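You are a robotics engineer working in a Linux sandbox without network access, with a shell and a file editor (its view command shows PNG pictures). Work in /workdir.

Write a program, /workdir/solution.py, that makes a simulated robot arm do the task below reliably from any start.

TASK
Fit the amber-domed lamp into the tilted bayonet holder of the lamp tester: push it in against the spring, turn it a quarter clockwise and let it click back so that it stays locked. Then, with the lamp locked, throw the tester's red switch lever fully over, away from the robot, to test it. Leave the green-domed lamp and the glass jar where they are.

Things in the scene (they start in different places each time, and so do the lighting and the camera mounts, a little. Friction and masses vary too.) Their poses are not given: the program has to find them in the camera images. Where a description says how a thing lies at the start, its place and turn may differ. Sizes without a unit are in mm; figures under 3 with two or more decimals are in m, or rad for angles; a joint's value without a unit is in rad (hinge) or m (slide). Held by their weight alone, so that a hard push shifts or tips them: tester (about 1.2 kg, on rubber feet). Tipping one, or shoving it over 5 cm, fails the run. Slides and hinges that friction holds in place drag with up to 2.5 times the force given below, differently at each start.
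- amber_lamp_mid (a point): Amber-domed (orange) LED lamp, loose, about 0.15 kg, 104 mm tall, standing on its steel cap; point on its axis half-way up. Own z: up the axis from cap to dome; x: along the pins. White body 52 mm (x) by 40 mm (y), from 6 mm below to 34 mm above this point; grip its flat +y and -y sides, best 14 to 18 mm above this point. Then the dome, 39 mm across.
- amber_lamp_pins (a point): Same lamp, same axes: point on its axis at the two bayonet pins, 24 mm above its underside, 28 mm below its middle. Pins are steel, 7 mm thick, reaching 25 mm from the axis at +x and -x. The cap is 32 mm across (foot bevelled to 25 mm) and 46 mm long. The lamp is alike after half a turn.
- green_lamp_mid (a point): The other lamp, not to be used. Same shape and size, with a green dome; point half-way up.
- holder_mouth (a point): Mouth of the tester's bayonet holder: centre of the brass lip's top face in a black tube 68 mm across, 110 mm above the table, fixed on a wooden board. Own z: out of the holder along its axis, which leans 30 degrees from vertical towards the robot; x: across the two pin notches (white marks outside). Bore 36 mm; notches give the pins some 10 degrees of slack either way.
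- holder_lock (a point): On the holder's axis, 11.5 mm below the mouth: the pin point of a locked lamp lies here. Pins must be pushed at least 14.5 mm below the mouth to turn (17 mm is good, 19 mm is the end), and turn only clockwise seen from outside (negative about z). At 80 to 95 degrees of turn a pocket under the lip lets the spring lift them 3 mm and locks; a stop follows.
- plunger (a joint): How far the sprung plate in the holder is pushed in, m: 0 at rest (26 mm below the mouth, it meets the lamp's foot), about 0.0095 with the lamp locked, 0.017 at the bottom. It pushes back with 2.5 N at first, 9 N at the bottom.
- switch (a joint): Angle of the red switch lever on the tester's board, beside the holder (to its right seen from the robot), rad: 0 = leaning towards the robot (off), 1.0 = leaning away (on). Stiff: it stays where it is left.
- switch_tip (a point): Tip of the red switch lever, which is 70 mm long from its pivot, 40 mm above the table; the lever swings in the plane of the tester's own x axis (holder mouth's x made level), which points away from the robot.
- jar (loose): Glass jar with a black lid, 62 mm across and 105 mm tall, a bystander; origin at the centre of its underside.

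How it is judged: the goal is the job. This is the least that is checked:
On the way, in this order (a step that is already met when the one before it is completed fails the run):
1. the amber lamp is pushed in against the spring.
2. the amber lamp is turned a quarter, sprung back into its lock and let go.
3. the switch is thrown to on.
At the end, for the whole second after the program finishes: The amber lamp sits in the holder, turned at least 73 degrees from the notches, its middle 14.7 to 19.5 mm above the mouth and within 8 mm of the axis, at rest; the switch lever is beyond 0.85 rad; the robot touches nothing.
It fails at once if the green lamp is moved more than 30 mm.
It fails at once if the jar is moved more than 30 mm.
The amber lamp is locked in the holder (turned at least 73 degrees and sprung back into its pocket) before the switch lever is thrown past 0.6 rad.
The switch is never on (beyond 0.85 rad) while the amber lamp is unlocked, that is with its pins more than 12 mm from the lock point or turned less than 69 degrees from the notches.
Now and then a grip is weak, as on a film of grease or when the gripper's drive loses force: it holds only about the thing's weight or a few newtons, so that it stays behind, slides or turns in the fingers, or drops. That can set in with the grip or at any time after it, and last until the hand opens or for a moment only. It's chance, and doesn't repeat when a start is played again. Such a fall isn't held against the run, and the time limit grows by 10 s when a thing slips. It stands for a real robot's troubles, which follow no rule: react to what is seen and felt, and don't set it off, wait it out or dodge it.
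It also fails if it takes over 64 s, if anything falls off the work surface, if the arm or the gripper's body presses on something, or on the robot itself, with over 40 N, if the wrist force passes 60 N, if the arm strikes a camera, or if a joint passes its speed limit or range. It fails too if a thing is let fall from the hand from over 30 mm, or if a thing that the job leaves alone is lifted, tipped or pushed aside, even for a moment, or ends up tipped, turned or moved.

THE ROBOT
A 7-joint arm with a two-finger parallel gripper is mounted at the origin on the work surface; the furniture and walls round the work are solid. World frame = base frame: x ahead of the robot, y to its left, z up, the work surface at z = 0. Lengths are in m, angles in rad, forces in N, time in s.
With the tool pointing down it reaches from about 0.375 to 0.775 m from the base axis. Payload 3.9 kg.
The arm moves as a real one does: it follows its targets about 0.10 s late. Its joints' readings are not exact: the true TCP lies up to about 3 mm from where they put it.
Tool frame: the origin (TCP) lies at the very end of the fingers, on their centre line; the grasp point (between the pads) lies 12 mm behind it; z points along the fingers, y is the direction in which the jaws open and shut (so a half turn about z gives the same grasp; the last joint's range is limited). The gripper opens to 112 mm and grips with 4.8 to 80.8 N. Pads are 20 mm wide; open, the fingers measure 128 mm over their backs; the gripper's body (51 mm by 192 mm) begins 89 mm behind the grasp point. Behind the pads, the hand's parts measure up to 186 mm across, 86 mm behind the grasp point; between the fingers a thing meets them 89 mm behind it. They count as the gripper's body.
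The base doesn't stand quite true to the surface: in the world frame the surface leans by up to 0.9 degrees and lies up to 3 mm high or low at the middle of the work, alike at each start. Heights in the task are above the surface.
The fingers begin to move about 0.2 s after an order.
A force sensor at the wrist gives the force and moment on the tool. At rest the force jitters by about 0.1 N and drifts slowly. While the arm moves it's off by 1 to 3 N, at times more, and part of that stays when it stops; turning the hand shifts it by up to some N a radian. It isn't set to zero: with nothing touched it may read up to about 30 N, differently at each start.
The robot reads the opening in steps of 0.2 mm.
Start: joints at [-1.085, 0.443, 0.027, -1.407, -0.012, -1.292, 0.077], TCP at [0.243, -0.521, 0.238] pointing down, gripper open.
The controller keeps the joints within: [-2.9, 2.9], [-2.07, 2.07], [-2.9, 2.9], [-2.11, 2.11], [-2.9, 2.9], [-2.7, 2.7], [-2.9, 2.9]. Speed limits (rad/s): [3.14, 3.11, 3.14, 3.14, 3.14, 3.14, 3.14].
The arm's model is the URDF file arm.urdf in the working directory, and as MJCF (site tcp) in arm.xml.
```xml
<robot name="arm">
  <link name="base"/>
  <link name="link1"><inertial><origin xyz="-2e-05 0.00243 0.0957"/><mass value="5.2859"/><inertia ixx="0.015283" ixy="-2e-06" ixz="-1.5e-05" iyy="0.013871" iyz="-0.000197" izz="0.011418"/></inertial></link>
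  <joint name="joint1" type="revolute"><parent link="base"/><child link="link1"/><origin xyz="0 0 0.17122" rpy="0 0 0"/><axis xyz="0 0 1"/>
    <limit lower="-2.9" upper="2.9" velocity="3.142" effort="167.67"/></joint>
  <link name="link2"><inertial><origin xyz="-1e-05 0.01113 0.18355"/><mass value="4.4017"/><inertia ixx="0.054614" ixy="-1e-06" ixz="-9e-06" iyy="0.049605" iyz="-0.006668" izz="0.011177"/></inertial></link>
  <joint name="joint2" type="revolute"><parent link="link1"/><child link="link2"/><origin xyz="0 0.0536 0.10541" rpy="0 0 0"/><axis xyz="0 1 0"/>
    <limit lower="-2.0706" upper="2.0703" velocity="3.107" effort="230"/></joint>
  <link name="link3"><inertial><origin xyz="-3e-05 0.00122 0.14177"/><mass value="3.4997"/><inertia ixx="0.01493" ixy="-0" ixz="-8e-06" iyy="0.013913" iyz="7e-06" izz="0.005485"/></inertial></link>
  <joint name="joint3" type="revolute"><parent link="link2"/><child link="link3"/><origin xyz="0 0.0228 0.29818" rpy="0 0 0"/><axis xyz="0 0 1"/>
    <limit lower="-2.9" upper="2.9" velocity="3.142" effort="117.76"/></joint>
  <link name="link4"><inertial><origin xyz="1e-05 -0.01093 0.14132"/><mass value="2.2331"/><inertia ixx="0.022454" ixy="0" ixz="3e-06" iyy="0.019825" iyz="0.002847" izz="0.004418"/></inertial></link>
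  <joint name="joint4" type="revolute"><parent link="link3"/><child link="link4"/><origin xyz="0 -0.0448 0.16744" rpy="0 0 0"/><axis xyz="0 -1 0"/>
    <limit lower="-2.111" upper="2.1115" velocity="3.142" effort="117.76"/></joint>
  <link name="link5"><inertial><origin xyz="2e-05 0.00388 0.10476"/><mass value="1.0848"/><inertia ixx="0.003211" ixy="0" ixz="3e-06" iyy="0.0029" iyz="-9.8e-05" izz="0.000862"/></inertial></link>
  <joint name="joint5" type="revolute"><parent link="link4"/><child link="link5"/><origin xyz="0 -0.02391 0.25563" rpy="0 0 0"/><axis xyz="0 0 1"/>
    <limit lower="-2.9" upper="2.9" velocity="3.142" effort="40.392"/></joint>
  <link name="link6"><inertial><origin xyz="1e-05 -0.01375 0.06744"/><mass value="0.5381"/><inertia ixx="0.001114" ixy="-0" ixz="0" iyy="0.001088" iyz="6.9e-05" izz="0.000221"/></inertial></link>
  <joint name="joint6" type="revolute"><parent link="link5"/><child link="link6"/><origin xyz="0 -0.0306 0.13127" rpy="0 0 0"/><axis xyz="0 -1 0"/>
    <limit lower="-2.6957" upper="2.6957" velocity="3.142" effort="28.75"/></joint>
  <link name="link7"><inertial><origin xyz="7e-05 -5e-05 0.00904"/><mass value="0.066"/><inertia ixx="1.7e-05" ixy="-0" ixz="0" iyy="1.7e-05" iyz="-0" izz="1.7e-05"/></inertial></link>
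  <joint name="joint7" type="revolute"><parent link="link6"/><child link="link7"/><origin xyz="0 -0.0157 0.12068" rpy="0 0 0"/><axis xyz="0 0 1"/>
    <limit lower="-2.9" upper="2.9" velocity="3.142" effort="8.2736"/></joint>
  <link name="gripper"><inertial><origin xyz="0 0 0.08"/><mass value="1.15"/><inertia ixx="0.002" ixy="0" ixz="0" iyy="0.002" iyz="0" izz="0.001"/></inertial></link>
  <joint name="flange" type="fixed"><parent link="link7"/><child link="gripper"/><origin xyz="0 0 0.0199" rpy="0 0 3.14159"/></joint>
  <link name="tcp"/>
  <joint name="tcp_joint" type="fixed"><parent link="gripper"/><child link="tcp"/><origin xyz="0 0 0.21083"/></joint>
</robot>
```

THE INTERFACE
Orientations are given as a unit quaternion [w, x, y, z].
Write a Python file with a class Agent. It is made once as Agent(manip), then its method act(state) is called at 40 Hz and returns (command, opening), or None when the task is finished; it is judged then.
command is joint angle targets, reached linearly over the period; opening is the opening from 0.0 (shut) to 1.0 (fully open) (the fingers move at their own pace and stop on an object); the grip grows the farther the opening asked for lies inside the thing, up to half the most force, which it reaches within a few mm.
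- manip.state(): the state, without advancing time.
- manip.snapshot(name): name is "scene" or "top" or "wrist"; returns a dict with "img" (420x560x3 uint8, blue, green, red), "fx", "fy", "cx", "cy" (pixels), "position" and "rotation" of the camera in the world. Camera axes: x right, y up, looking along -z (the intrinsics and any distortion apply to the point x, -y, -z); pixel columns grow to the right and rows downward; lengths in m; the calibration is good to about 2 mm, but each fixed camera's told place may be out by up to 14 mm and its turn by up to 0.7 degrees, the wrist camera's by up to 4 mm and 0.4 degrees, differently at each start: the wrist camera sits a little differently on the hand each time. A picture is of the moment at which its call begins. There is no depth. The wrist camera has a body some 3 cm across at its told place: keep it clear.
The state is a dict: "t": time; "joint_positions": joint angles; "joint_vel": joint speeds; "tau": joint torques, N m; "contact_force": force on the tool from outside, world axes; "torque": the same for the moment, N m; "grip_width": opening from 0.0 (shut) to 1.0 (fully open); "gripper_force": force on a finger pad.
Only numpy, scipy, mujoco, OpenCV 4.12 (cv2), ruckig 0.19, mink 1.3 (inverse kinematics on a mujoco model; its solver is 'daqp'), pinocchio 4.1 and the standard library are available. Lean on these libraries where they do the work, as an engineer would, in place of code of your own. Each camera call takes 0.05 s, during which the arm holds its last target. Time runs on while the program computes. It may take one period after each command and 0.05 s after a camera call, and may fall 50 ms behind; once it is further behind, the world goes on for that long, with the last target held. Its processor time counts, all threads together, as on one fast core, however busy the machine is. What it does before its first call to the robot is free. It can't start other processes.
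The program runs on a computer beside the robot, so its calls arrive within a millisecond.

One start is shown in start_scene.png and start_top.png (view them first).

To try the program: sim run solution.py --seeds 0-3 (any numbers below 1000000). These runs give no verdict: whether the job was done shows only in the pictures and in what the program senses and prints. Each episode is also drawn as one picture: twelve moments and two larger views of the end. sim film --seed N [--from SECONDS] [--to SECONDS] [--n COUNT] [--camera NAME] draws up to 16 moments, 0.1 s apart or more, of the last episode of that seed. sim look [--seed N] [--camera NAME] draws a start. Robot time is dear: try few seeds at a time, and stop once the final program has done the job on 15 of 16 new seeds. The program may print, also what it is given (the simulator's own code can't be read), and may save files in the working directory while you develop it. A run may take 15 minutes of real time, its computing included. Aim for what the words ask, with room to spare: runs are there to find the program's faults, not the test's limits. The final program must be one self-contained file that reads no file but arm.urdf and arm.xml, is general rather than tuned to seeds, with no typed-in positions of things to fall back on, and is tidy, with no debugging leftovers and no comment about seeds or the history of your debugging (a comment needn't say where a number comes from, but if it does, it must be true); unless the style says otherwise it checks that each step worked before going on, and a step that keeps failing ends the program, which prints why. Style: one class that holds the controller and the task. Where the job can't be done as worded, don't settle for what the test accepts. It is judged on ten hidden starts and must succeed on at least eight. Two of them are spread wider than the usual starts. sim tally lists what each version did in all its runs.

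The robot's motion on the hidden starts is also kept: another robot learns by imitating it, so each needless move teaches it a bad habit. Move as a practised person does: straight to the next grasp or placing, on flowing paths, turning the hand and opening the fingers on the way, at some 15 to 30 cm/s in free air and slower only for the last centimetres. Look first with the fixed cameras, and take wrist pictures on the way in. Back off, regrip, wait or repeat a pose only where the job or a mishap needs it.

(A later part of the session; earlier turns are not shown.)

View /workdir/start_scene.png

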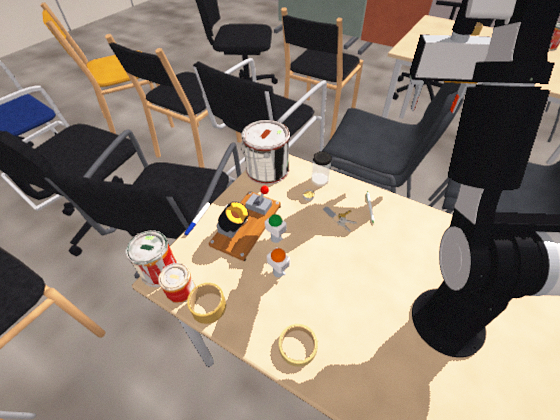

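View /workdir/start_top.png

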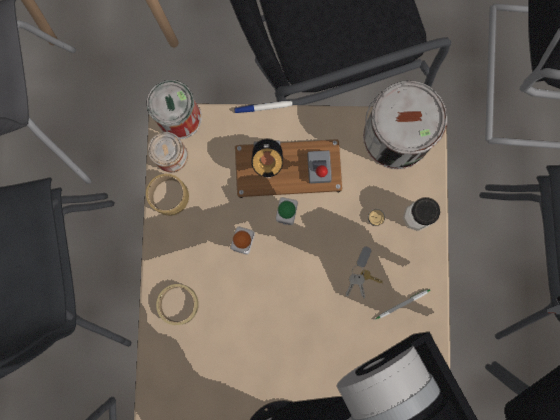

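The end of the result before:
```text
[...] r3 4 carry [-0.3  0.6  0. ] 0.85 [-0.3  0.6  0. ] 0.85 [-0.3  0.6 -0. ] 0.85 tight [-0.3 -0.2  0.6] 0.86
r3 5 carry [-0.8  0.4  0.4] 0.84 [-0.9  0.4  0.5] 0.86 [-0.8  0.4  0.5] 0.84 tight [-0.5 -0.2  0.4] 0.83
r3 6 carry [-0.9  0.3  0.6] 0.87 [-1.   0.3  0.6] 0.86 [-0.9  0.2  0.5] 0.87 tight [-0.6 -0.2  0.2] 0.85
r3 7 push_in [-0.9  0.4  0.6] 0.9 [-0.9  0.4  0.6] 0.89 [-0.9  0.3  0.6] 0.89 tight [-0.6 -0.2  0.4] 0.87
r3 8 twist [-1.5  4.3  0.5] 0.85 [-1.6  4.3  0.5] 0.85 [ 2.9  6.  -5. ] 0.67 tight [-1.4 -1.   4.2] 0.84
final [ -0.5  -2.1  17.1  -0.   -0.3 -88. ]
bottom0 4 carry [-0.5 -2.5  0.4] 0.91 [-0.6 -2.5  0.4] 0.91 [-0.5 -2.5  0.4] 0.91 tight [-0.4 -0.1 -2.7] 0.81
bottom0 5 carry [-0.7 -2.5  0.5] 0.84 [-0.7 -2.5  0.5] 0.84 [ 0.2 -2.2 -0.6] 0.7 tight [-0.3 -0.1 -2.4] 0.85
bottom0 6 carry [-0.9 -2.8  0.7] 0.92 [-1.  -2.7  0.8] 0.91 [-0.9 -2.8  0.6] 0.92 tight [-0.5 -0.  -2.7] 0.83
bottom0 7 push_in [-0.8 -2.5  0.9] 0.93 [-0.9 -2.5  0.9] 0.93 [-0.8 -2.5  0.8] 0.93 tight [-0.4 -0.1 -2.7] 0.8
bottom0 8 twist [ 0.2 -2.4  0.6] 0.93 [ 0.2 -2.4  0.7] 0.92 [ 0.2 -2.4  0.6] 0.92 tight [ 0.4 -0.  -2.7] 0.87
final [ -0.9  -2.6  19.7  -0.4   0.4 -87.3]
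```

```bash
cd /workdir; python - <<'E'
s=open('solution.py').read()
head=s[:s.index('def find_standing_lamp')]
head=head.replace('''"""Fit the amber lamp into the tester's bayonet holder, lock it and throw the switch."""
from collections import namedtuple
''','''"""Fit the amber lamp into the tester's bayonet holder, lock it and throw the switch.

The top camera gives rough places. Wrist pictures taken on the way refine them, by fitting the outlines of
simple shapes to colour edges, and show whether the lamp has slipped in the fingers. The wrist force guards
every move that ends in contact.
"""
from collections import namedtuple
from itertools import product
''')
head=head.replace('''        Part(lathe([(15.7, -6), (15.7, -47.5), (12.5, -51.5)]), -WARM)]
''','''        Part(lathe([(15.7, -6), (15.7, -47.5), (12.5, -51.5)]), -WARM)]
# A fallen lamp rests on one side of its body, dome along +x, a little lower at the cap.
LYING = [pose(20 * MM * Z, 86 * DEG * Y) @ pose(turn=np.pi / 2 * Z), pose(26 * MM * Z, 88 * DEG * Y)]
''')
head=head.replace('''GRIP = pose(4 * MM * Z) @ FLIP  # the tool in the lamp's frame
''','''GRIP = pose(4 * MM * Z) @ FLIP  # the tool in the lamp's frame
HAND_POINTS = MM * np.array([*product((-25, 25), range(-96, 97, 32), (-98, -180)),
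                             *product((-10, 10), (-45, 45), (0, -50)), (92, -14, -190), (0, 0, -280)])
''')
head=head.replace('''def heading(T):
    return np.arctan2(T[1, 0], T[0, 0])
''','''def heading(T):
    return np.arctan2(T[1, 0], T[0, 0])


def about(frame, turn):
    """The motion that turns things about the axes of a frame."""
    return frame @ pose(turn=turn) @ inv(frame)
''')
head=head.replace('''    tried = sorted(((fit(view, parts, T, doubt, reaches[:1]), i) for i, T in enumerate(guesses)),
                   key=lambda result: -result[0][1])
    return max((fit(view, parts, T, doubt, reaches) for (T, _), _ in tried[:keep]),
               key=lambda result: result[1], default=(None, 0.0))
''','''    tried = sorted((fit(view, parts, T, doubt, reaches[:1]) for T in guesses), key=lambda result: -result[1])
    return max((fit(view, parts, T, doubt, reaches) for T, _ in tried[:keep]),
               key=lambda result: result[1], default=(None, 0.0))
''').replace('"start profile shift turn arm swing"','"start profile shift turn swing"')
body='''def find_standing_lamp(view, near, within, doubt):
    domes = blobs(view, np.minimum, DOME_RADIUS, MIDDLE_HEIGHT + DOME_CENTRE[2], 1, near, within)
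    guesses = [pose(dome - DOME_CENTRE, turn * Z) for dome in domes for turn in np.arange(0, 180, 20) * DEG]
    return best_fit(view, LAMP, guesses, doubt)


def find_lying_lamp(view, near, within):
    guesses = []
    for dome in blobs(view, np.minimum, 14 * MM, 25 * MM, 2, near, within):
        for rest, turn in product(LYING, np.arange(0, 360, 15) * DEG):
            T = pose(turn=turn * Z) @ rest
            guesses.append(pose((dome - apply(T, 42 * MM * Z)) * (1, 1, 0)) @ T)
    return best_fit(view, LAMP, guesses, (6, 6, 6, 5, 5, 2), (8, 5, 3, 2, 2), keep=5)


def find_tester(view, near, within, doubt):
    """Pair each red knob with each brass lip that lies at the right distance from it."""
    span = knob_centre(0) - MOUTH[:3, 3]
    knobs = blobs(view, lambda red, yellow: red - np.abs(yellow), KNOB_RADIUS, knob_centre(0)[2], 5, near, within)
    lips = blobs(view, lambda red, yellow: yellow - np.abs(red), LIP_RADIUS, MOUTH[2, 3], 10, near, within)
    guesses = []
    for knob, lip in product(knobs, lips):
        turn = np.angle(complex(*(knob - lip)[:2]) / complex(*span[:2]))
        if abs(norm(knob - lip) - norm(span)) < 15 * MM and abs(turn) < 70 * DEG:
            guesses.append(pose(lip * (1, 1, 0), turn * Z))
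    return best_fit(view, TESTER, guesses, doubt, (10, 5, 3, 2))


# ---------------------------------------------------------------- the job

WORK_CENTRE, WORK_RADIUS = 0.55 * X, 0.33  # the part of the table that is searched
GOOD_FIT = 0.5
FAST, SLOW = 0.28, 0.04
CLEAR_HEIGHT = 0.135  # above the lamps, the jar and the tester
JAWS_APART, JAWS_SHUT = 58 * MM, 28 * MM
# Depths of the pins below the holder's mouth.
STANDOFF, ENTRY, ON_SPRING, LOCKED, UNDER_LIP, PUSHED = MM * np.array([-52, -30, 2, 11.5, 14.5, 17])
NOTCH_SLACK, POCKET, QUARTER = DEG * np.array([12, 80, 88])
ATTEMPTS = 5


class Agent:
    """The job is a generator, resumed once per control period, that adds legs to the hand's path."""

    def __init__(self, manip):
        self.manip = manip
        self.model = mujoco.MjModel.from_xml_path("arm.xml")
        self.commanded, self.measured = mink.Configuration(self.model), mink.Configuration(self.model)
        self.tool_task = mink.FrameTask("tcp", "site", position_cost=1.0, orientation_cost=0.3)
        self.elbow_task = mink.PostureTask(self.model, cost=0.1 * np.eye(7)[2])
        self.limits = [mink.ConfigurationLimit(self.model, min_distance_from_limits=0.015),
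                       mink.VelocityLimit(self.model, {f"joint{i + 1}": 2.4 for i in range(7)})]
        self.state = None
        self.clock = 0.0
        self.legs = []
        self.goal = None         # tool pose at the end of the last leg
        self.swivel = None       # joint 3 there, which sets how far the elbow swings out
        self.opening = FULL_OPENING
        self.mount = None        # told pose of the wrist camera on the hand
        self.mount_error = None  # its true pose relative to the told one
        self.tester = None
        self.lamp = None         # where the lamp was last seen
        self.held = None         # its pose in the tool frame while it is gripped
        self.home = None         # where it stood at first
        self.green = []          # the other lamp's place, if seen
        self.lever = 0.0
        self.job = self.run()

    def act(self, state):
        self.state = state
        try:
            next(self.job)
        except StopIteration:
            return None
        except RuntimeError as trouble:
            print(f"Giving up at {state['t']:.1f} s: {trouble}.")
            return None
        self.clock += PERIOD
        self.legs = [leg for leg in self.legs if self.clock < leg.start + leg.profile.duration]
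        self.track(self.commanded, *self.setpoint(), PERIOD)
        return self.commanded.q.copy(), self.opening / FULL_OPENING

    def run(self):
        self.commanded.update(self.state["joint_positions"])
        self.goal, self.swivel = self.hand(), self.state["joint_positions"][2]
        self.calibrate_wrist_camera()
        self.survey()
        yield from self.fit_lamp()
        yield from self.throw_switch()

    # ------------------------------------------------------------ moving

    def track(self, arm, target, swivel, duration):
        self.tool_task.set_target(mink.SE3.from_matrix(target))
        self.elbow_task.set_target(swivel * np.eye(7)[2])
        for _ in range(2):
            velocity = mink.solve_ik(arm, [self.tool_task, self.elbow_task], duration / 2, "daqp", 1e-5,
                                     limits=self.limits)
            arm.integrate_inplace(velocity, duration / 2)

    def can_follow(self, poses, swivel):
        """Whether the arm can go from the present goal through the poses, clear of limits and singularities."""
        arm, start, last_swivel = mink.Configuration(self.model, self.commanded.q), self.goal, self.swivel
        for end in poses:
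            for share in np.linspace(0, 1, 13)[1:]:
                T = pose(turn=share * rotvec(end @ inv(start))) @ start
                T[:3, 3] = (1 - share) * start[:3, 3] + share * end[:3, 3]
                self.track(arm, T, last_swivel + share * (swivel - last_swivel), 0.2)
                missed = norm(self.tool_task.compute_error(arm)) > 0.01
                if missed or np.any(np.abs(arm.q) > self.model.jnt_range[:, 1] - 0.04) or max(arm.q[[3, 5]]) > -0.3:
                    return False
            start, last_swivel = end, swivel
        return True

    def hand(self):
        """Where the joint readings put the tool."""
        self.measured.update(self.state["joint_positions"])
        return self.measured.get_transform_frame_to_world("tcp", "site").as_matrix()

    def go(self, goal, speed=FAST, swivel=None, turn_rate=1.6):
        """Add a leg from the last goal to a new one. Legs that overlap in time add up to one flowing path."""
        shift, turn = (goal - self.goal)[:3, 3], rotvec(goal @ inv(self.goal))
        swing = 0.0 if swivel is None else swivel - self.swivel
        span = np.array([norm(shift), norm(turn), abs(swing)]) + 1e-4
        limits = ruckig.InputParameter(1)
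        limits.target_position = [1.0]
        limits.max_velocity = [min([speed, turn_rate, 0.8] / span)]
        limits.max_acceleration = [min([1.0, 5.0, 2.0] / span)]
        limits.max_jerk = [min([6.0, 30.0, 10.0] / span)]
        profile = ruckig.Trajectory(1)
        ruckig.Ruckig(1).calculate(limits, profile)
        self.legs.append(Leg(self.clock, profile, shift, turn, swing))
        self.goal, self.swivel = goal, self.swivel + swing

    def setpoint(self):
        """The goal less what remains of every leg under way."""
        T, swivel = self.goal.copy(), self.swivel
        for leg in reversed(self.legs):
            left = 1 - leg.profile.at_time(self.clock - leg.start)[0][0]
            T[:3, :3] = pose(turn=-left * leg.turn)[:3, :3] @ T[:3, :3]
            T[:3, 3] -= left * leg.shift
            swivel -= left * leg.swing
        return T, swivel

    def halt(self):
        """Drop the legs under way and stay where the hand is."""
        self.goal, self.swivel, self.legs = self.hand(), self.state["joint_positions"][2], []

    def time_left(self):
        return max((leg.start + leg.profile.duration - self.clock for leg in self.legs), default=0.0)

    def until(self, time_left=0.0, unless=lambda: False):
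        """Let the path run until only so much of it is left. Halts and gives False if `unless` comes true."""
        while self.time_left() > time_left:
            if unless():
                self.halt()
                return False
            yield
        return True

    def wait(self, seconds):
        for _ in range(round(seconds / PERIOD)):
            yield

    def working_swivel(self):
        """The elbow must swing out for the hand to line up with the holder: the nearer the holder, the more."""
        return np.interp(norm(self.tester[:2, 3]), (0.52, 0.58, 0.66), (-1.5, -1.1, -0.8))

    def upright_over(self, point, height):
        return pose((point[0], point[1], height), heading(self.tester) * Z) @ FLIP

    # ------------------------------------------------------------ feeling

    def width(self):
        return self.state["grip_width"] * FULL_OPENING

    def empty(self):
        return self.width() < BODY_WIDTH - 4 * MM

    def bump(self, newtons):
        """A test of whether the wrist force has changed by so much from now on."""
        rest = np.array(self.state["contact_force"])
        return lambda: norm(self.state["contact_force"] - rest) > newtons

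    def close(self, width=BODY_WIDTH):
        """Close on the lamp as the hand arrives; True if the fingers stop at the right width."""
        if not (yield from self.until(0.2, self.bump(10))):
            return False
        self.opening = JAWS_SHUT
        yield from self.until()
        for _ in range(40):
            if self.state["gripper_force"] > 25:
                break
            yield
        self.held = inv(self.hand()) @ self.lamp
        return abs(self.width() - width) < 3 * MM

    def open(self, gap=JAWS_APART):
        self.opening = gap
        for _ in range(40):
            if self.width() > gap - 8 * MM:
                break
            yield

    # ------------------------------------------------------------ looking

    def look(self, camera="wrist"):
        shot = self.manip.snapshot(camera)
        image = shot["img"].astype(np.float32) + 15  # the offset calms colour ratios in the dark
        K = np.array([[shot["fx"], 0, shot["cx"]], [0, shot["fy"], shot["cy"]], [0, 0, 1]])
        told = pose(shot["position"], Rotation.from_quat(shot["rotation"], scalar_first=True).as_rotvec()) @ FLIP
        view = View(image, K, told, None, np.zeros(image.shape[:2], np.uint8))
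        if camera != "wrist":
            return view
        view.hidden[HAND_ROW:] = 1
        if self.mount is None:
            return view
        view = view._replace(pose=told @ self.mount_error, hand=told @ inv(self.mount))
        gap = self.width() / 2 / MM
        for side, (thickness, zs) in product((-1, 1), ((8, (-40, 0)), (18, (-85, -38)))):
            finger = box((-10.5, 10.5), (side * gap, side * (gap + thickness)), zs)
            paint(view.hidden, project(view, apply(view.hand, finger)))
        return view

    def calibrate_wrist_camera(self):
        """The open pads show how the camera really sits on the hand."""
        view, hand = self.look(), self.hand()
        seen, quality = fit(view, PADS, hand, (3, 3, 3, 0.2, 0.2, 0.2), (12, 8, 5, 3, 2))
        if quality < GOOD_FIT:
            raise RuntimeError("the wrist camera does not show the finger pads")
        self.mount = inv(hand) @ view.pose
        self.mount_error = inv(view.pose) @ hand @ inv(seen) @ view.pose

    def survey(self):
        on_table = (10, 10, 0.1, 0.1, 0.1, 15)
        for camera in ("top", "scene"):
            view = self.look(camera)
            self.lamp, lamp_quality = find_standing_lamp(view, WORK_CENTRE, WORK_RADIUS, on_table)
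            self.tester, tester_quality = find_tester(view, WORK_CENTRE, WORK_RADIUS, on_table)
            if min(lamp_quality, tester_quality) > GOOD_FIT:
                self.green = blobs(view, lambda red, yellow: np.minimum(-red, yellow), DOME_RADIUS,
                                   MIDDLE_HEIGHT + DOME_CENTRE[2], 1, WORK_CENTRE, WORK_RADIUS)
                return
        raise RuntimeError("no fixed camera shows both the amber lamp and the tester")

    def see_tester(self, view, reaches=(6, 3, 2)):
        view, doubt = behind(view, LAMP, self.lamp), (4, 4, 4, 0.5, 0.5, 1.5)
        seen, quality = fit(view, TESTER, self.tester, doubt, reaches)
        if quality < 0.7:
            seen, quality = max((seen, quality), find_tester(view, self.tester[:3, 3], 0.2, doubt),
                                key=lambda result: result[1])
        if quality > GOOD_FIT:
            self.tester = seen
        return quality > GOOD_FIT

    def see_lamp(self, view, expected, doubt, misses=()):
        """Fit the lamp near where it is expected; if that fit is poor, try the given offsets from there too."""
        seen, quality = fit(view, LAMP, expected, doubt, (10, 6, 3, 2))
        if quality < 0.75:
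            others = best_fit(view, LAMP, [expected @ miss for miss in misses], doubt, (10, 6, 3, 2))
            seen, quality = max((seen, quality), others, key=lambda result: result[1])
        if quality > GOOD_FIT:
            self.lamp = seen
        return quality > GOOD_FIT

    def see_held(self, view):
        """Between flat pads the lamp can slide, and turn about their normal."""
        slips = [pose(slide * MM * Z) @ about(pose(19 * MM * Z), pitch * DEG * Y)
                 for slide in (-16, -6, 8) for pitch in range(-36, 37, 12)]
        if self.empty() or not self.see_lamp(view, view.hand @ self.held, (4, 0.7, 6, 0.2, 6, 0.3), slips):
            return False
        self.held = inv(view.hand) @ self.lamp
        # A lean too slight to matter is ignored, so that the last joint alone makes the quarter turn.
        lean = rotvec(GRIP @ self.held)
        if norm(lean) < 2 * DEG:
            self.held = self.held @ about(pose(-PINS_BELOW_MIDDLE * Z), -lean)
        return True

    def see_loose(self, view):
        """The lamp that has just been let go may have sprung up, tilted or turned back."""
        misses = [about(pose(-PINS_BELOW_MIDDLE * Z), pitch * DEG * Y) @ pose(rise * MM * Z, turn * DEG * Z)
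                  for rise in (0, 10) for pitch in (-8, 0, 8) for turn in (-20, 0, 20)]
        return self.see_lamp(view, self.lamp, (4, 4, 5, 3, 3, 6), misses)

    def see_lever(self, view, expected):
        start = self.tester @ lever_frame(expected)
        frame, quality = fit(view, KNOB, start, (0.1, 1, 0.1, 0.1, 10, 0.1), (12, 6, 3, 2))
        if quality > GOOD_FIT:
            self.lever = expected + rotvec(inv(start) @ frame)[1]
        return quality > GOOD_FIT

    def seating(self):
        """The lamp's pins in the holder: depth below the mouth, distance from the axis and clockwise turn."""
        T = inv(self.tester @ MOUTH) @ self.lamp
        pins = apply(T, -PINS_BELOW_MIDDLE * Z)
        return -pins[2], norm(pins[:2]), -heading(T)

    def seated(self):
        depth, aside, _ = self.seating()
        return -8 * MM < depth < 25 * MM and aside < 7 * MM

    def locked(self):
        depth, _, turn = self.seating()
        return self.seated() and turn > POCKET - 2 * DEG and abs(depth - LOCKED) < 2 * MM

    def well_held(self, slide):
        slip = GRIP @ self.held
        return norm(slip[:3, 3]) < slide and norm(rotvec(slip)) < 6 * DEG

    # ------------------------------------------------------------ the lamp

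    def fit_lamp(self):
        gripped = yield from self.fetch(first=True)
        for attempt in range(1, ATTEMPTS + 1):
            if gripped and (self.seated() or (yield from self.carry())) and (yield from self.push_in()):
                yield from self.twist()
            yield from self.let_go(gripped)
            view = self.look()
            seen = self.see_loose(view)
            if seen and self.seated():
                self.see_tester(view)
                if self.locked():
                    self.see_lever(view, self.lever)
                    return
            if attempt < ATTEMPTS:
                print(f"The lamp is not locked at {self.state['t']:.1f} s; taking hold of it again.")
                gripped = yield from (self.regrip() if seen and self.lamp[2, 2] > 0.7 else self.retrieve())
        raise RuntimeError(f"the lamp is not locked after {ATTEMPTS} attempts")

    def face(self, direction):
        """The lamp is alike after half a turn: give it the frame whose x axis is nearer the direction."""
        if self.lamp[:3, 0] @ direction < 0:
            self.lamp = self.lamp @ pose(turn=np.pi * Z)

    def fetch(self, first=False):
        """Go to the standing lamp and grip it, correcting the path from two wrist pictures."""
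        above = pose((CLEAR_HEIGHT + 0.02 - MIDDLE_HEIGHT) * Z)
        self.face(self.tester[:3, 0])
        rough = self.lamp
        self.opening = JAWS_APART
        self.go(above @ rough @ GRIP, swivel=self.working_swivel())
        for time_left in (0.33, 0.0):
            yield from self.until(time_left)
            seen, quality = find_standing_lamp(self.look(), rough[:3, 3], 0.06, (10, 10, 3, 0.3, 0.3, 15))
            if quality > 0.65:
                break
        else:
            return False
        self.lamp = seen
        self.face(rough[:3, 0])
        if first:  # the fixed camera's error is much the same at the tester
            self.tester = pose((seen - rough)[:3, 3]) @ self.tester
        self.go(above @ self.lamp @ GRIP)
        self.go(self.lamp @ GRIP, speed=0.16)
        while self.hand()[2, 3] > CLEAR_HEIGHT - 0.01 and self.time_left():
            yield
        if self.see_lamp(self.look(), self.lamp, (3, 3, 2, 0.2, 0.2, 4)):
            self.go(self.lamp @ GRIP)
        if first or self.home is None:
            self.home = self.lamp
        return (yield from self.close())

    def in_holder(self, depth):
        """Tool pose that puts the held lamp's pins at a depth on the holder's axis, in line with the notches."""
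        return self.tester @ MOUTH @ pose((PINS_BELOW_MIDDLE - depth) * Z) @ inv(self.held)

    def along_holder(self, distance):
        """The present goal, moved into the holder."""
        return pose(-distance * (self.tester @ MOUTH)[:3, 2]) @ self.goal

    def carry(self):
        """Lift the lamp and bring it in line with the holder, watching that it stays put in the fingers."""
        start = self.goal[2, 3]
        self.go(pose(CLEAR_HEIGHT * Z) @ self.goal)
        while self.hand()[2, 3] < start + 8 * MM and self.time_left():
            yield
        if not (self.see_held(self.look()) and self.well_held(5 * MM)):
            return False
        if not (yield from self.until(0.38, self.empty)):
            return False
        if not (self.see_held(self.look()) and self.well_held(8 * MM)):
            return False
        self.go(self.in_holder(STANDOFF), swivel=self.working_swivel())
        if not ((yield from self.until(0.35, self.empty)) and self.aim(STANDOFF, (12, 8, 5, 3, 2))):
            return False
        yield from self.until(0.15)
        self.go(self.in_holder(ENTRY), speed=0.08)
        return (yield from self.until(0.2, self.empty)) and self.aim(ENTRY, (6, 3, 2))

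    def aim(self, depth, reaches):
        """See the lamp and the holder in one picture and correct the path."""
        view = self.look()
        if not (self.see_held(view) and self.well_held(14 * MM) and self.see_tester(view, reaches)):
            return False
        self.go(self.in_holder(depth))
        return True

    def push_in(self):
        """Push the lamp in against the spring; True if its pins are then seen deep enough to turn."""
        depth, _, turn = self.seating()
        if not self.seated():
            self.go(self.in_holder(PUSHED), SLOW)
        elif turn < NOTCH_SLACK:
            self.go(self.in_holder(depth), SLOW, turn_rate=0.4)
            yield from self.until(0.2)
            self.go(self.in_holder(PUSHED), SLOW)
        else:
            self.go(self.along_holder(PUSHED - depth), SLOW)
        overloaded = self.bump(15)
        for _ in range(2):
            free = yield from self.until(unless=overloaded)
            yield from self.wait(0.1)
            view = self.look()
            if not (self.see_held(view) and self.see_tester(view) and self.seated()):
                return False
            depth = self.seating()[0]
            if depth > UNDER_LIP + 0.8 * MM:
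                return True
            further = self.along_holder(PUSHED - depth)
            fingertips_above_mouth = (inv(self.tester @ MOUTH) @ further)[2, 3]
            if not free or fingertips_above_mouth < 5 * MM:
                return False
            self.go(further, SLOW)
        self.halt()
        return False

    def twist(self):
        """Turn the lamp clockwise until its pins are under the pockets."""
        start, mouth, turn = self.goal, self.tester @ MOUTH, QUARTER - self.seating()[2]
        axis = pose(self.goal[:3, 3]) @ pose(turn=rotvec(mouth))
        on_axis = norm((inv(mouth) @ start)[:2, 3]) < 1.5 * MM
        shoved, rest = self.bump(12), np.array(self.state["torque"])

        def jammed():
            return shoved() or abs((self.state["torque"] - rest) @ mouth[:3, 2]) > 0.4

        self.go(about(axis if on_axis else mouth, -turn * Z) @ start)
        yield from self.until(0.1, jammed)
        self.lamp = self.goal @ self.held

    def let_go(self, gripped):
        """Open the hand where the lamp is supported: by the holder, or else by the table."""
        if gripped and not self.empty():
            yield from (self.ease_off() if self.seated() else self.put_back())
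        yield from self.open()

    def ease_off(self):
        """Let the spring lift the lamp as far as it can go at its present turn."""
        depth, _, turn = self.seating()
        rest = ON_SPRING if turn < NOTCH_SLACK else UNDER_LIP if turn < POCKET else LOCKED
        self.go(self.along_holder(min(rest - depth, 0.0)), SLOW)
        yield from self.until(0.1)
        self.lamp = self.goal @ self.held

    # ------------------------------------------------------------ mishaps

    def put_back(self):
        """Stand a lamp that has slipped in the fingers, or would not go in, back in its old place."""
        self.halt()
        if norm((self.goal - self.home)[:2, 3]) > 20 * MM:
            depth, aside, _ = self.seating()
            if aside < 40 * MM and depth > STANDOFF:
                self.go(self.along_holder(STANDOFF - depth), 0.1)
                yield from self.until(0.15)
            self.go(pose(CLEAR_HEIGHT * Z) @ self.home @ GRIP)
            if not (yield from self.until(0.1, self.empty)):
                return
            self.see_held(self.look())
        self.go(self.home @ inv(self.held), 0.12, turn_rate=0.8)
        touched = self.bump(8)
        yield from self.until(0.1, lambda: touched() or self.empty())
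        self.lamp = self.home

    def regrip(self):
        """Take a new hold of the lamp that stands, or sits in the holder, by the open fingers."""
        self.face(self.goal[:3, 0])
        grasp = self.lamp @ GRIP
        if self.seated():  # a loose lamp leans in the bore, but the hand keeps to the holder's axis
            grasp[:3, :3] = (self.tester @ MOUTH @ pose(turn=-self.seating()[2] * Z) @ FLIP)[:3, :3]
        self.go(grasp, 0.1)
        return (yield from self.close())

    def retrieve(self):
        """Rise, find the lost lamp and grip it, standing it up first if it has fallen over."""
        self.halt()
        self.opening = JAWS_APART
        for _ in range(3):
            yield from self.search()
            if self.seated():
                self.face((self.tester @ MOUTH @ pose(turn=-QUARTER / 2 * Z))[:3, 0])
                self.go(self.lamp @ pose(0.06 * Z) @ GRIP, swivel=self.working_swivel())
                yield from self.until(0.1)
                return (yield from self.regrip())
            if self.lamp[2, 2] > 0.9:
                return (yield from self.fetch())
            yield from self.stand_up()
        raise RuntimeError("the fallen lamp could not be stood up")

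    def search(self):
        """Look for the lamp from above where it was last, then from round about."""
        self.go(self.goal @ pose(-0.08 * Z))
        yield from self.until(0.25)
        last = self.lamp[:3, 3]
        for offset in ((0, 0, 0), (-0.12, 0.15, 0), (-0.12, -0.15, 0), (0.1, -0.15, 0), (0.1, 0.15, 0)):
            spot = (last + offset) * (1, 1, 0)
            spot *= np.clip(norm(spot), 0.4, 0.62) / norm(spot)
            self.go(self.upright_over(spot, 0.26), swivel=-0.8)
            yield from self.until()
            view = self.look()
            in_holder = [self.tester @ MOUTH @ pose((PINS_BELOW_MIDDLE - ON_SPRING) * Z, turn * Z)
                         for turn in np.arange(0, 180, 20) * DEG]
            seen, quality = max(find_standing_lamp(view, spot, 0.4, (10, 10, 6, 0.3, 0.3, 15)),
                                find_lying_lamp(view, spot, 0.4),
                                best_fit(view, LAMP, in_holder, (3, 3, 8, 5, 5, 10)), key=lambda result: result[1])
            if quality > 0.6 and len(outline(view, LAMP, seen)[0]) > 50:
                self.lamp = seen
                return
        raise RuntimeError("the amber lamp is nowhere to be seen")

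    def clearance(self, tool):
        """Least distance, up to 3 cm, between the hand and the holder, the switch and the green lamp."""
        posts = [(apply(self.tester, 15 * MM * X), 0.05, 0.13), (apply(self.tester, knob_centre(0.2)), 0.03, 0.115),
                 *[(place, 0.035, 0.105) for place in self.green]]
        points = apply(tool, HAND_POINTS)
        return min(0.03, *(np.maximum(norm((points - place)[:, :2], axis=1) - radius, points[:, 2] - top).min()
                           for place, radius, top in posts))

    def slanted_grips(self):
        """Tool poses, in the lying lamp's frame, that come from above and lean towards the dome."""
        up = max((X, -X, Y, -Y), key=lambda side: self.lamp[2, :3] @ side)
        frame = pose(14 * MM * Z, np.arctan2(up[1], up[0]) * Z)
        return [frame @ pose(turn=slant * DEG * Y) @ pose(-8 * MM * Z, camera_side * Z) @ FLIP
                for slant in (60, 50, 70) for camera_side in (np.pi, 0)]

    def plan_stand_up(self):
        """A grip on the lying lamp, a way to stand it in its old place, and a swivel that reaches both."""
        spot = self.lamp[:3, 3] if self.home is None else self.home[:3, 3]
        stands = [pose((*spot[:2], self.tester[2, 3] + MIDDLE_HEIGHT), turn * Z) for turn in np.arange(12) * 30 * DEG]
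        over, back = self.upright_over(spot, 0.22), pose(-0.07 * Z)
        for grip in sorted(self.slanted_grips(), key=lambda grip: -self.clearance(self.lamp @ grip)):
            grasp = self.lamp @ grip
            # With room to spare, the hand should lean to the robot's side of the table, away from the clutter.
            stands.sort(key=lambda stand: (-self.clearance(stand @ grip), -(stand @ grip)[0, 2]))
            for swivel in (-0.8, -1.4, 0.0):
                if not self.can_follow([grasp @ back, grasp, pose(0.15 * Z) @ grasp], swivel):
                    continue
                for stand in stands:
                    place = stand @ grip
                    if self.clearance(place) > 5 * MM and self.can_follow(
                            [over, pose(0.14 * Z) @ place, place, place @ back], swivel):
                        return grip, stand, swivel
        raise RuntimeError("the fallen lamp lies out of the hand's reach")

    def stand_up(self):
        """Pick the lying lamp up at a slant, turn it upright and set it down."""
        grip, stand, swivel = self.plan_stand_up()
        width = BODY_WIDTH if abs(grip[1, 1]) > 0.5 else BODY_LENGTH
        self.opening = width + 20 * MM
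        self.go(self.lamp @ grip @ pose(-0.12 * Z), swivel=swivel, turn_rate=1.2)
        yield from self.until()
        self.see_lamp(self.look(), self.lamp, (4, 4, 4, 3, 3, 2))
        self.go(self.lamp @ grip, 0.1)
        if (yield from self.close(width)):
            self.go(pose(0.17 * Z) @ self.goal, 0.2)
            yield from self.until(0.3)
            place = stand @ inv(self.held)
            for waypoint in (self.upright_over(stand[:3, 3], 0.22), pose(0.14 * Z) @ place):
                self.go(waypoint, turn_rate=1.0)
                yield from self.until(0.25)
            self.go(pose(0.015 * Z) @ place, 0.15)
            yield from self.until(0.15)
            self.go(pose(-2 * MM * Z) @ place, 0.02)
            yield from self.until(unless=self.bump(5))
            self.lamp = stand
        yield from self.open(width + 20 * MM)

    # ------------------------------------------------------------ the switch

    def at_lever(self, angle, gap=0.0):
        """Tool pose with the knob between the jaws and the near pad `gap` behind it.

        The hand leans a little with the lever at first, so that the pad pushes squarely and does not jam.
        """
        tool = pose(knob_centre(angle), 15 * DEG * (angle - 1) * Y) @ pose(turn=-np.pi / 2 * Z) @ FLIP
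        return self.tester @ tool @ pose((0, KNOB_RADIUS + gap - JAWS_APART / 2, 9 * MM))

    def throw_switch(self):
        """Slide the open jaws sideways off the lamp, drop them over the knob and push it away."""
        ready, left = self.at_lever(self.lever, 7 * MM), self.tester[:3, 1]
        self.go(pose(left * (left @ (ready - self.goal)[:3, 3]) + 0.012 * Z) @ self.goal, 0.2)
        yield from self.wait(0.3)
        self.go(pose(0.04 * Z) @ ready)
        yield from self.until(0.35)
        self.go(ready, 0.15)
        if not (yield from self.until(0.15, self.bump(10))):
            raise RuntimeError("the hand struck something on its way to the switch")
        target = 1.0
        for _ in range(3):
            self.go(self.at_lever(target), 0.08)
            yield from self.until(unless=self.bump(8))
            yield from self.wait(0.1)
            view = self.look()
            self.see_tester(view)
            if self.see_lever(view, 1.0) and self.lever > 0.93:
                break
            target += min(1.0 - self.lever, 0.1)
        else:
            raise RuntimeError("the switch lever does not go fully over")
        self.go(self.at_lever(1.0, 6 * MM))
        yield from self.wait(0.1)
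        self.go(pose(0.05 * Z) @ self.goal)
        yield from self.until()
'''
head=head.replace("MIDDLE_HEIGHT, PINS_BELOW_MIDDLE, BODY_WIDTH = 52 * MM, 28 * MM, 40 * MM","MIDDLE_HEIGHT, PINS_BELOW_MIDDLE = 52 * MM, 28 * MM\nBODY_LENGTH, BODY_WIDTH = 52 * MM, 40 * MM")
open('solution.py','w').write(head+body)
E
cat > dev/sum.py <<'E'
from an import *
for n in sys.argv[1:]:
    r=load('r'+n); L=r['log']; F=r['fits']
    def rel(l): return S.apply(inv(l['tester']@S.MOUTH)@H(l['st'])@l['held'],np.array([0,0,-.028]))*1e3
    def F_(w):
        x=[l for l in L if w in l['where']]
        if not x: return None
        f=np.array([(l['tester']@S.MOUTH)[:3,:3].T@(l['st']['contact_force']-x[0]['st']['contact_force']) for l in x]); return (round(norm(f[:,:2],axis=1).max(),1),round(abs(f[:,2]).max(),1))
    P=[rel(l) for l in L if 'push_in' in l['where']]; ent=[norm(p[:2]) for p in P if 17<p[2]<24]
    a=L[-1]; T=inv(a['tester']@S.MOUTH)@a['lamp']; Ts=[f[3] for f in F if f[1]=='TESTER' and f[0]>1 and f[4]>.5]
    q=np.array([l['st']['joint_positions'] for l in L]); best={}
    for f in F: best[f[:2]]=max(best.get(f[:2],0),f[4])
    print(n,f"t={a['st']['t']:.1f} entry={max(ent,default=-1):.1f} pushed={-P[-1][2] if P else 0:.1f} Fpush",*(F_('push_in') or ''),'Ftw',*(F_('twist') or ''),'Fsw',*(F_('throw') or ''),'final',s6(T)[[0,1,2,5]],f"lever={a['lever']:.3f} tester moved",((Ts[-1]-Ts[1])[:3,3]*1e3).round(1) if len(Ts)>1 else '',f"q4={q[:,3].min():.2f} minq={min(best.values()):.2f} cpu={max(l['cpu'] for l in L[1:]):.3f}")
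E
python dev/go.py 4-6; python dev/sum.py 4 5 6;  python dev/an.py 4 4 12 | tail -n +6
```

```text
seed 4: ran (13.52 s)
  peaks : {'wrist_N': 7.41, 'joint_speed': 0.51}
seed 5: ran (13.7 s)
  peaks : {'wrist_N': 7.76, 'joint_speed': 0.51}
seed 6: ran (13.3 s)
  peaks : {'wrist_N': 7.41, 'joint_speed': 0.51}
seed 4 drawn, picture: /workdir/pics/film_25_4.png
seed 5 drawn, picture: /workdir/pics/film_25_5.png
seed 6 drawn, picture: /workdir/pics/film_25_6.png
3 run

4 t=12.1 entry=0.8 pushed=17.0 Fpush 1.5 8.4 Ftw 3.0 1.3 Fsw 4.2 4.9 final [ -0.5  -3.4  16.2 -88.2] lever=0.965 tester moved [2.2 1.8 1.8] q4=-1.82 minq=0.74 cpu=0.046
5 t=12.3 entry=0.8 pushed=17.0 Fpush 1.1 8.2 Ftw 4.8 2.0 Fsw 3.9 3.6 final [ -0.7  -0.1  16.3 -88. ] lever=0.969 tester moved [2.  1.3 1.8] q4=-1.88 minq=0.64 cpu=0.044
6 t=11.9 entry=0.8 pushed=16.8 Fpush 1.6 8.7 Ftw 2.3 1.7 Fsw 4.8 5.2 final [ -2.   -2.1  15.8 -88.2] lever=0.968 tester moved [1.7 1.  2. ] q4=-1.81 minq=0.90 cpu=0.016
2 2.45 fit_lamp/fetch LAMP 0.96 d [-0.  -0.  -0.   0.1 -0.   0.1] inhand [  -1.2  -53.7  113.6   -0.    -0.9 -175.8]
2 2.45 fit_lamp/fetch LAMP 0.96 d [-0.   0.2  0.1  0.1 -0.  -8.9] inhand [  -1.1  -53.7  113.4   -0.2   -0.7 -175.9]
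3 2.98 fit_lamp/fetch LAMP 0.91 d [ 0.4 -0.1 -0.1  0.  -0.  -0.4] inhand [ 4.   4.  71.4 -0.4  0.1  2. ]
4 4.08 fit_lamp/carry LAMP 0.76 d [ 0.9  0.5 -0.2 -0.1 -0.2  0. ] inhand [ 1.4  0.2  0.5 -0.1  0.2  0. ]
5 4.33 fit_lamp/carry LAMP 0.76 d [-0.1  0.1 -0.  -0.1 -0.2 -0. ] inhand [ 1.4  0.2  0.5 -0.1  0.2  0. ]
6 4.97 fit_lamp/carry LAMP 0.74 d [-0.3  0.1 -0.2 -0.  -0.  -0. ] inhand [ 1.1  0.2  0.8 -0.   0.   0. ]
6 4.97 fit_lamp/carry LAMP 0.73 d [ 0.1  0.2  1.3 -0.   0.6 -0.1] inhand [ 1.1  0.2  0.7 -0.2  0.  -0. ]
6 4.97 fit_lamp/carry LAMP 0.75 d [ 1.   0.2  2.9 -0.  -0.1 -0. ] inhand [ 1.2  0.2  0.7 -0.2  0.   0.2]
6 4.97 fit_lamp/carry TESTER 0.96 d [ 0.6  1.7 -2.  -0.2  0.3  0.2] [607.2  92.6  -5.2  -0.1   0.3  -9.8]
7 5.55 fit_lamp/carry LAMP 0.74 d [-0.1  0.3 -0.  -0.  -0.   0.1] inhand [ 1.1  0.1  0.8 -0.   0.  -0.1]
7 5.55 fit_lamp/carry LAMP 0.74 d [ 0.1  0.1  1.3 -0.   0.6  0.1] inhand [ 1.1  0.2  0.7 -0.2 -0.  -0.3]
7 5.55 fit_lamp/carry LAMP 0.74 d [ 0.   0.2 -0.5 -0.  -0.1  0.1] inhand [ 1.1  0.2  0.7 -0.1 -0.  -0.2]
7 5.55 fit_lamp/carry TESTER 0.97 d [ 0.2 -0.8 -0.6 -0.1  0.   0. ] [607.3  91.8  -5.8  -0.2   0.3  -9.8]
8 7.05 fit_lamp/push_in LAMP 0.76 d [-0.1  0.2 -0.1 -0.   0.1  0.1] inhand [ 1.   0.1  0.8 -0.  -0.1 -0.1]
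8 7.05 fit_lamp/push_in TESTER 0.89 d [ 0.7  0.3  0.5  0.  -0.   0. ] [608.1  91.9  -5.3  -0.1   0.3  -9.8]
9 9.00 fit_lamp LAMP 0.75 d [ 2.2  1.   0.3  0.1 -0.3 -0. ] inhand [ 0.6  1.4 -2.8 -0.1 -0.  -0.1]
9 9.00 fit_lamp TESTER 0.96 d [ 0.4  0.6 -0.2 -0.1 -0.1  0.1] [608.6  92.4  -5.5  -0.3   0.2  -9.7]
9 9.00 fit_lamp KNOB 1.0 d [ 0.  -0.   0.   0.   6.4 -0. ] 
10 11.32 throw_switch TESTER 0.96 d [ 0.8  1.3  1.5 -0.1  0.  -0.1] [609.5  93.6  -4.   -0.3   0.2  -9.8]
10 11.32 throw_switch KNOB 1.0 d [ 0.  -0.7 -0.   0.  -2.  -0. ] 
4.00 fit_lamp/carry v0.103 pins [-132.7  -71.   -19.9] -32 F [0. 0. 0.] Mz 0.0 w 39.7 40.3
4.15 mp/carry/until v0.155 pins [-121.3  -74.3   -0.6] -33 F [ 0.6 -0.7  3.5] Mz -0.01 w 39.7 40.3
4.25 mp/carry/until v0.224 pins [-112.6  -74.3   13.7] -33 F [-1.5  0.3 -0.7] Mz -0.0 w 39.7 40.3
4.40 mp/carry/until v0.184 pins [-93.  -73.4  45.8] -33 F [1.8 0.7 4.8] Mz -0.02 w 39.7 40.3
4.50 mp/carry/until v0.190 pins [-84.4 -73.2  60.7] -33 F [-0.2  0.9  1.4] Mz -0.0 w 39.7 40.3
4.60 mp/carry/until v0.158 pins [-73.2 -73.   75.8] -32 F [1.1 0.4 1.6] Mz -0.01 w 39.7 40.3
4.70 mp/carry/until v0.154 pins [-61.3 -68.9  84.1] -29 F [2.  0.4 2.8] Mz -0.01 w 39.7 40.3
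4.80 mp/carry/until v0.146 pins [-47.3 -61.8  81.8] -25 F [ 2.9 -0.5  4. ] Mz -0.01 w 39.7 40.3
4.90 mp/carry/until v0.192 pins [-34.9 -49.9  74.4] -18 F [1.4 1.3 2. ] Mz 0.01 w 39.7 40.3
5.05 mp/carry/until v0.105 pins [-18.9 -29.5  65.4] -10 F [-0.3  4.   0.8] Mz 0.01 w 39.7 40.3
5.15 mp/carry/until v0.112 pins [-10.6 -21.7  61.1] -6 F [0.4 3.  2.3] Mz 0.03 w 39.7 40.3
5.25 mp/carry/until v0.093 pins [ -2.4 -13.6  56.9] -3 F [1.  1.4 0.6] Mz 0.02 w 39.7 40.3
5.35 mp/carry/until v0.039 pins [ 2.3 -7.7 55. ] -1 F [-0.2  0.9  2.4] Mz 0.02 w 39.7 40.3
5.45 mp/carry/until v0.078 pins [ 3.2 -4.1 52. ] 0 F [0.7 0.7 2.4] Mz 0.02 w 39.7 40.3
5.55 /push_in/until v0.084 pins [-0.4 -0.7 45.6] 0 F [0.4 1.6 2. ] Mz 0.02 w 39.7 40.3
5.70 /push_in/until v0.055 pins [-2.3 -1.8 36.1] 0 F [1.4 0.5 2.9] Mz 0.02 w 39.7 40.3
5.80 /push_in/until v0.055 pins [-1.  -0.7 30.6] 0 F [1.4 1.1 2.5] Mz 0.02 w 39.7 40.3
5.90 /push_in/until v0.045 pins [-0.7 -0.7 25.5] 0 F [0.5 0.4 2.3] Mz 0.03 w 39.7 40.3
6.00 /push_in/until v0.041 pins [-0.4 -0.5 21.2] 0 F [0.6 0.5 2.1] Mz 0.02 w 39.7 40.3
6.10 /push_in/until v0.041 pins [-0.2 -0.3 17.2] 0 F [0.5 1.4 2.3] Mz 0.03 w 39.7 40.3
6.20 /push_in/until v0.040 pins [-0.1 -0.2 13.1] 0 F [0.9 1.6 2.4] Mz 0.03 w 39.7 40.3
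6.30 /push_in/until v0.040 pins [-0.1 -0.1  9.1] 0 F [0.5 0.7 2.6] Mz 0.02 w 39.7 40.3
6.40 /push_in/until v0.040 pins [-0.  -0.1  5. ] 0 F [1.1 0.6 2.3] Mz 0.02 w 39.7 40.3
6.50 /push_in/until v0.040 pins [ 0.  -0.1  1. ] 0 F [0.2 1.5 2. ] Mz 0.02 w 39.7 40.3
6.60 /push_in/until v0.039 pins [ 0.2 -0.1 -2.9] 0 F [0.2 1.2 5.1] Mz 0.03 w 39.7 40.3
6.70 /push_in/until v0.039 pins [ 0.3 -0.  -6.9] 0 F [0.  0.6 6.1] Mz 0.02 w 39.7 40.3
6.80 /push_in/until v0.040 pins [  0.5  -0.  -10.8] 0 F [-0.9  1.5  7.9] Mz 0.02 w 39.7 40.3
6.90 /push_in/until v0.032 pins [  0.8  -0.  -14.7] 0 F [0.  1.9 9.1] Mz 0.01 w 39.7 40.3
7.00 p/push_in/wait v0.006 pins [  0.9  -0.2 -16.8] 0 F [0.  1.9 9.9] Mz 0.01 w 39.7 40.3
7.15 mp/twist/until v0.000 pins [ -0.   -0.3 -17.2] 0 F [-0.3  0.9 10.6] Mz 0.02 w 39.7 40.3
7.25 mp/twist/until v0.000 pins [ -0.   -0.3 -17.2] 0 F [-0.4  0.9 10.5] Mz -0.0 w 39.7 40.3
7.35 mp/twist/until v0.000 pins [ -0.   -0.3 -17.2] -1 F [ 0.5  1.  10.4] Mz 0.0 w 39.7 40.3
7.45 mp/twist/until v0.000 pins [ -0.   -0.3 -17.2] -5 F [-0.1  1.3 10.6] Mz 0.0 w 39.7 40.3
7.55 mp/twist/until v0.006 pins [  0.3  -0.2 -17.2] -11 F [ 0.6  0.9 11. ] Mz -0.01 w 39.7 40.3
7.65 mp/twist/until v0.006 pins [  0.7   0.1 -17.1] -19 F [ 0.   2.7 11.2] Mz -0.01 w 39.7 40.3
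7.75 mp/twist/until v0.005 pins [  1.1   0.3 -17.1] -29 F [ 0.4  0.7 10.1] Mz -0.02 w 39.7 40.3
7.85 mp/twist/until v0.005 pins [  1.5   0.5 -17. ] -38 F [ 0.7  0.9 10.5] Mz -0.02 w 39.7 40.3
7.95 mp/twist/until v0.005 pins [  1.8   0.7 -16.9] -47 F [-0.7  2.8 10.6] Mz -0.04 w 39.7 40.3
8.05 mp/twist/until v0.005 pins [  2.1   1.  -16.9] -56 F [ 0.9  0.5 10.6] Mz -0.04 w 39.7 40.3
8.15 mp/twist/until v0.004 pins [  2.3   1.2 -16.8] -65 F [ 1.  -1.  10.8] Mz -0.05 w 39.7 40.3
8.25 mp/twist/until v0.003 pins [  2.3   1.6 -16.8] -74 F [ 1.3  1.4 10.9] Mz -0.05 w 39.7 40.3
8.35 mp/twist/until v0.002 pins [  2.2   1.7 -17. ] -81 F [ 0.1  2.  10.6] Mz -0.04 w 39.7 40.3
8.45 ease_off/until v0.001 pins [  2.2   1.9 -17.1] -86 F [-0.3  1.1 11. ] Mz -0.06 w 39.7 40.3
8.55 ease_off/until v0.002 pins [  2.2   1.9 -17.1] -88 F [-0.1  1.1 10.3] Mz -0.06 w 39.7 40.3
8.65 ease_off/until v0.023 pins [  2.1   0.9 -17. ] -88 F [ 0.3  2.7 10. ] Mz -0.05 w 39.7 40.3
8.75 mp/let_go/open v0.015 pins [  2.2  -1.1 -16.2] -88 F [-1.4  5.2  8.7] Mz -0.06 w 39.7 40.3
8.85 mp/let_go/open v0.003 pins [  2.2  -1.  -15.1] -88 F [-2.4  4.1  9. ] Mz -0.05 w 39.7 40.3
8.95 mp/let_go/open v0.008 pins [  2.3  -1.5 -14.9] -88 F [0.5 1.8 3.1] Mz -0.05 w 44.8 0.0
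9.10 ow_switch/wait v0.014 pins [  2.3  -1.5 -13.4] -88 F [1.3 1.1 3.5] Mz -0.05 w 57.1 0.0
9.20 ow_switch/wait v0.016 pins [  1.6  -1.2 -12.4] -88 F [0.7 1.9 3.8] Mz -0.05 w 57.8 0.0
9.30 ow_switch/wait v0.062 pins [  0.3  -2.9 -11.1] -88 F [0.9 3.  2.9] Mz -0.07 w 58.0 0.0
9.40 w_switch/until v0.153 pins [ -0.4 -12.2  -9.5] -87 F [0.1 2.9 3.3] Mz -0.05 w 58.0 0.0
9.50 w_switch/until v0.197 pins [  0.6 -29.8  -7.8] -88 F [0.9 1.  3. ] Mz -0.05 w 58.0 0.0
9.60 w_switch/until v0.215 pins [ -1.3 -49.4  -6. ] -88 F [0.2 1.6 3.6] Mz -0.05 w 58.0 0.0
9.70 w_switch/until v0.189 pins [ -5.5 -69.5  -4.2] -89 F [-0.1  0.7  3.5] Mz -0.05 w 58.0 0.0
9.80 w_switch/until v0.178 pins [ -4.6 -87.5  -0.2] -89 F [ 2.6 -0.7  4.5] Mz -0.06 w 58.0 0.0
9.90 w_switch/until v0.122 pins [  -5.3 -103.3    0.7] -90 F [ 0.3 -0.6  5.7] Mz -0.05 w 58.0 0.0
10.00 w_switch/until v0.123 pins [  -9.7 -113.2   -4.6] -90 F [ 2.2 -1.   4.9] Mz -0.06 w 58.0 0.0
10.10 w_switch/until v0.134 pins [ -16.6 -114.6  -15.3] -90 F [0.3 1.  3.4] Mz -0.06 w 58.0 0.0
10.20 w_switch/until v0.101 pins [ -22.7 -112.1  -25.8] -90 F [1.3 2.9 3.5] Mz -0.06 w 58.0 0.0
10.30 w_switch/until v0.064 pins [ -26.8 -113.2  -32.5] -90 F [0.9 2.4 3.1] Mz -0.06 w 58.0 0.0
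10.40 w_switch/until v0.077 pins [ -26.5 -115.   -36.1] -90 F [-0.9  1.7  3.7] Mz -0.06 w 58.0 0.0
10.50 w_switch/until v0.067 pins [ -20.5 -113.7  -40.2] -90 F [-2.2  0.9  7.6] Mz -0.04 w 58.0 1.5
10.60 w_switch/until v0.083 pins [ -15.4 -114.1  -44.5] -90 F [-1.2  0.7  6.2] Mz -0.04 w 58.0 1.3
10.70 w_switch/until v0.082 pins [  -9.5 -114.3  -48.9] -90 F [-0.3  0.8  6. ] Mz -0.05 w 58.0 1.2
10.80 w_switch/until v0.082 pins [  -3.6 -114.3  -53.2] -90 F [0.1 0.5 5.6] Mz -0.05 w 58.0 1.0
10.90 w_switch/until v0.081 pins [   2.3 -114.2  -57.4] -90 F [-0.8  1.1  6.5] Mz -0.05 w 58.0 0.9
11.00 w_switch/until v0.077 pins [   8.  -114.2  -61.7] -90 F [-1.   2.1  3.4] Mz -0.06 w 58.0 1.0
11.10 w_switch/until v0.071 pins [  13.1 -114.3  -66. ] -90 F [-2.7  2.3  2.4] Mz -0.04 w 58.0 1.3
11.20 w_switch/until v0.027 pins [  16.7 -114.7  -69.7] -90 F [-2.1  2.7  1.9] Mz 0.0 w 58.0 1.3
11.30 ow_switch/wait v0.010 pins [  17.4 -115.1  -70.4] -90 F [-2.9  1.9  2.5] Mz -0.04 w 58.0 1.3
11.45 ow_switch/wait v0.001 pins [  16.5 -116.6  -70.9] -90 F [-3.5  1.6  2.1] Mz -0.05 w 58.0 1.6
11.55 w_switch/until v0.007 pins [  16.5 -116.8  -70.8] -90 F [-2.3  2.9  2.7] Mz -0.02 w 58.0 1.2
11.65 w_switch/until v0.039 pins [  15.8 -118.2  -69.7] -90 F [0.9 1.5 2.4] Mz -0.06 w 58.0 0.0
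11.75 w_switch/until v0.102 pins [  17.4 -119.   -64.2] -90 F [1.3 2.3 2. ] Mz -0.04 w 58.0 0.0
11.85 w_switch/until v0.161 pins [  20.4 -119.2  -52. ] -90 F [ 0.2 -0.2  3.5] Mz -0.05 w 58.0 0.0
11.95 w_switch/until v0.158 pins [  29.3 -117.1  -38. ] -90 F [1.9 0.9 5.3] Mz -0.04 w 58.0 0.0
```

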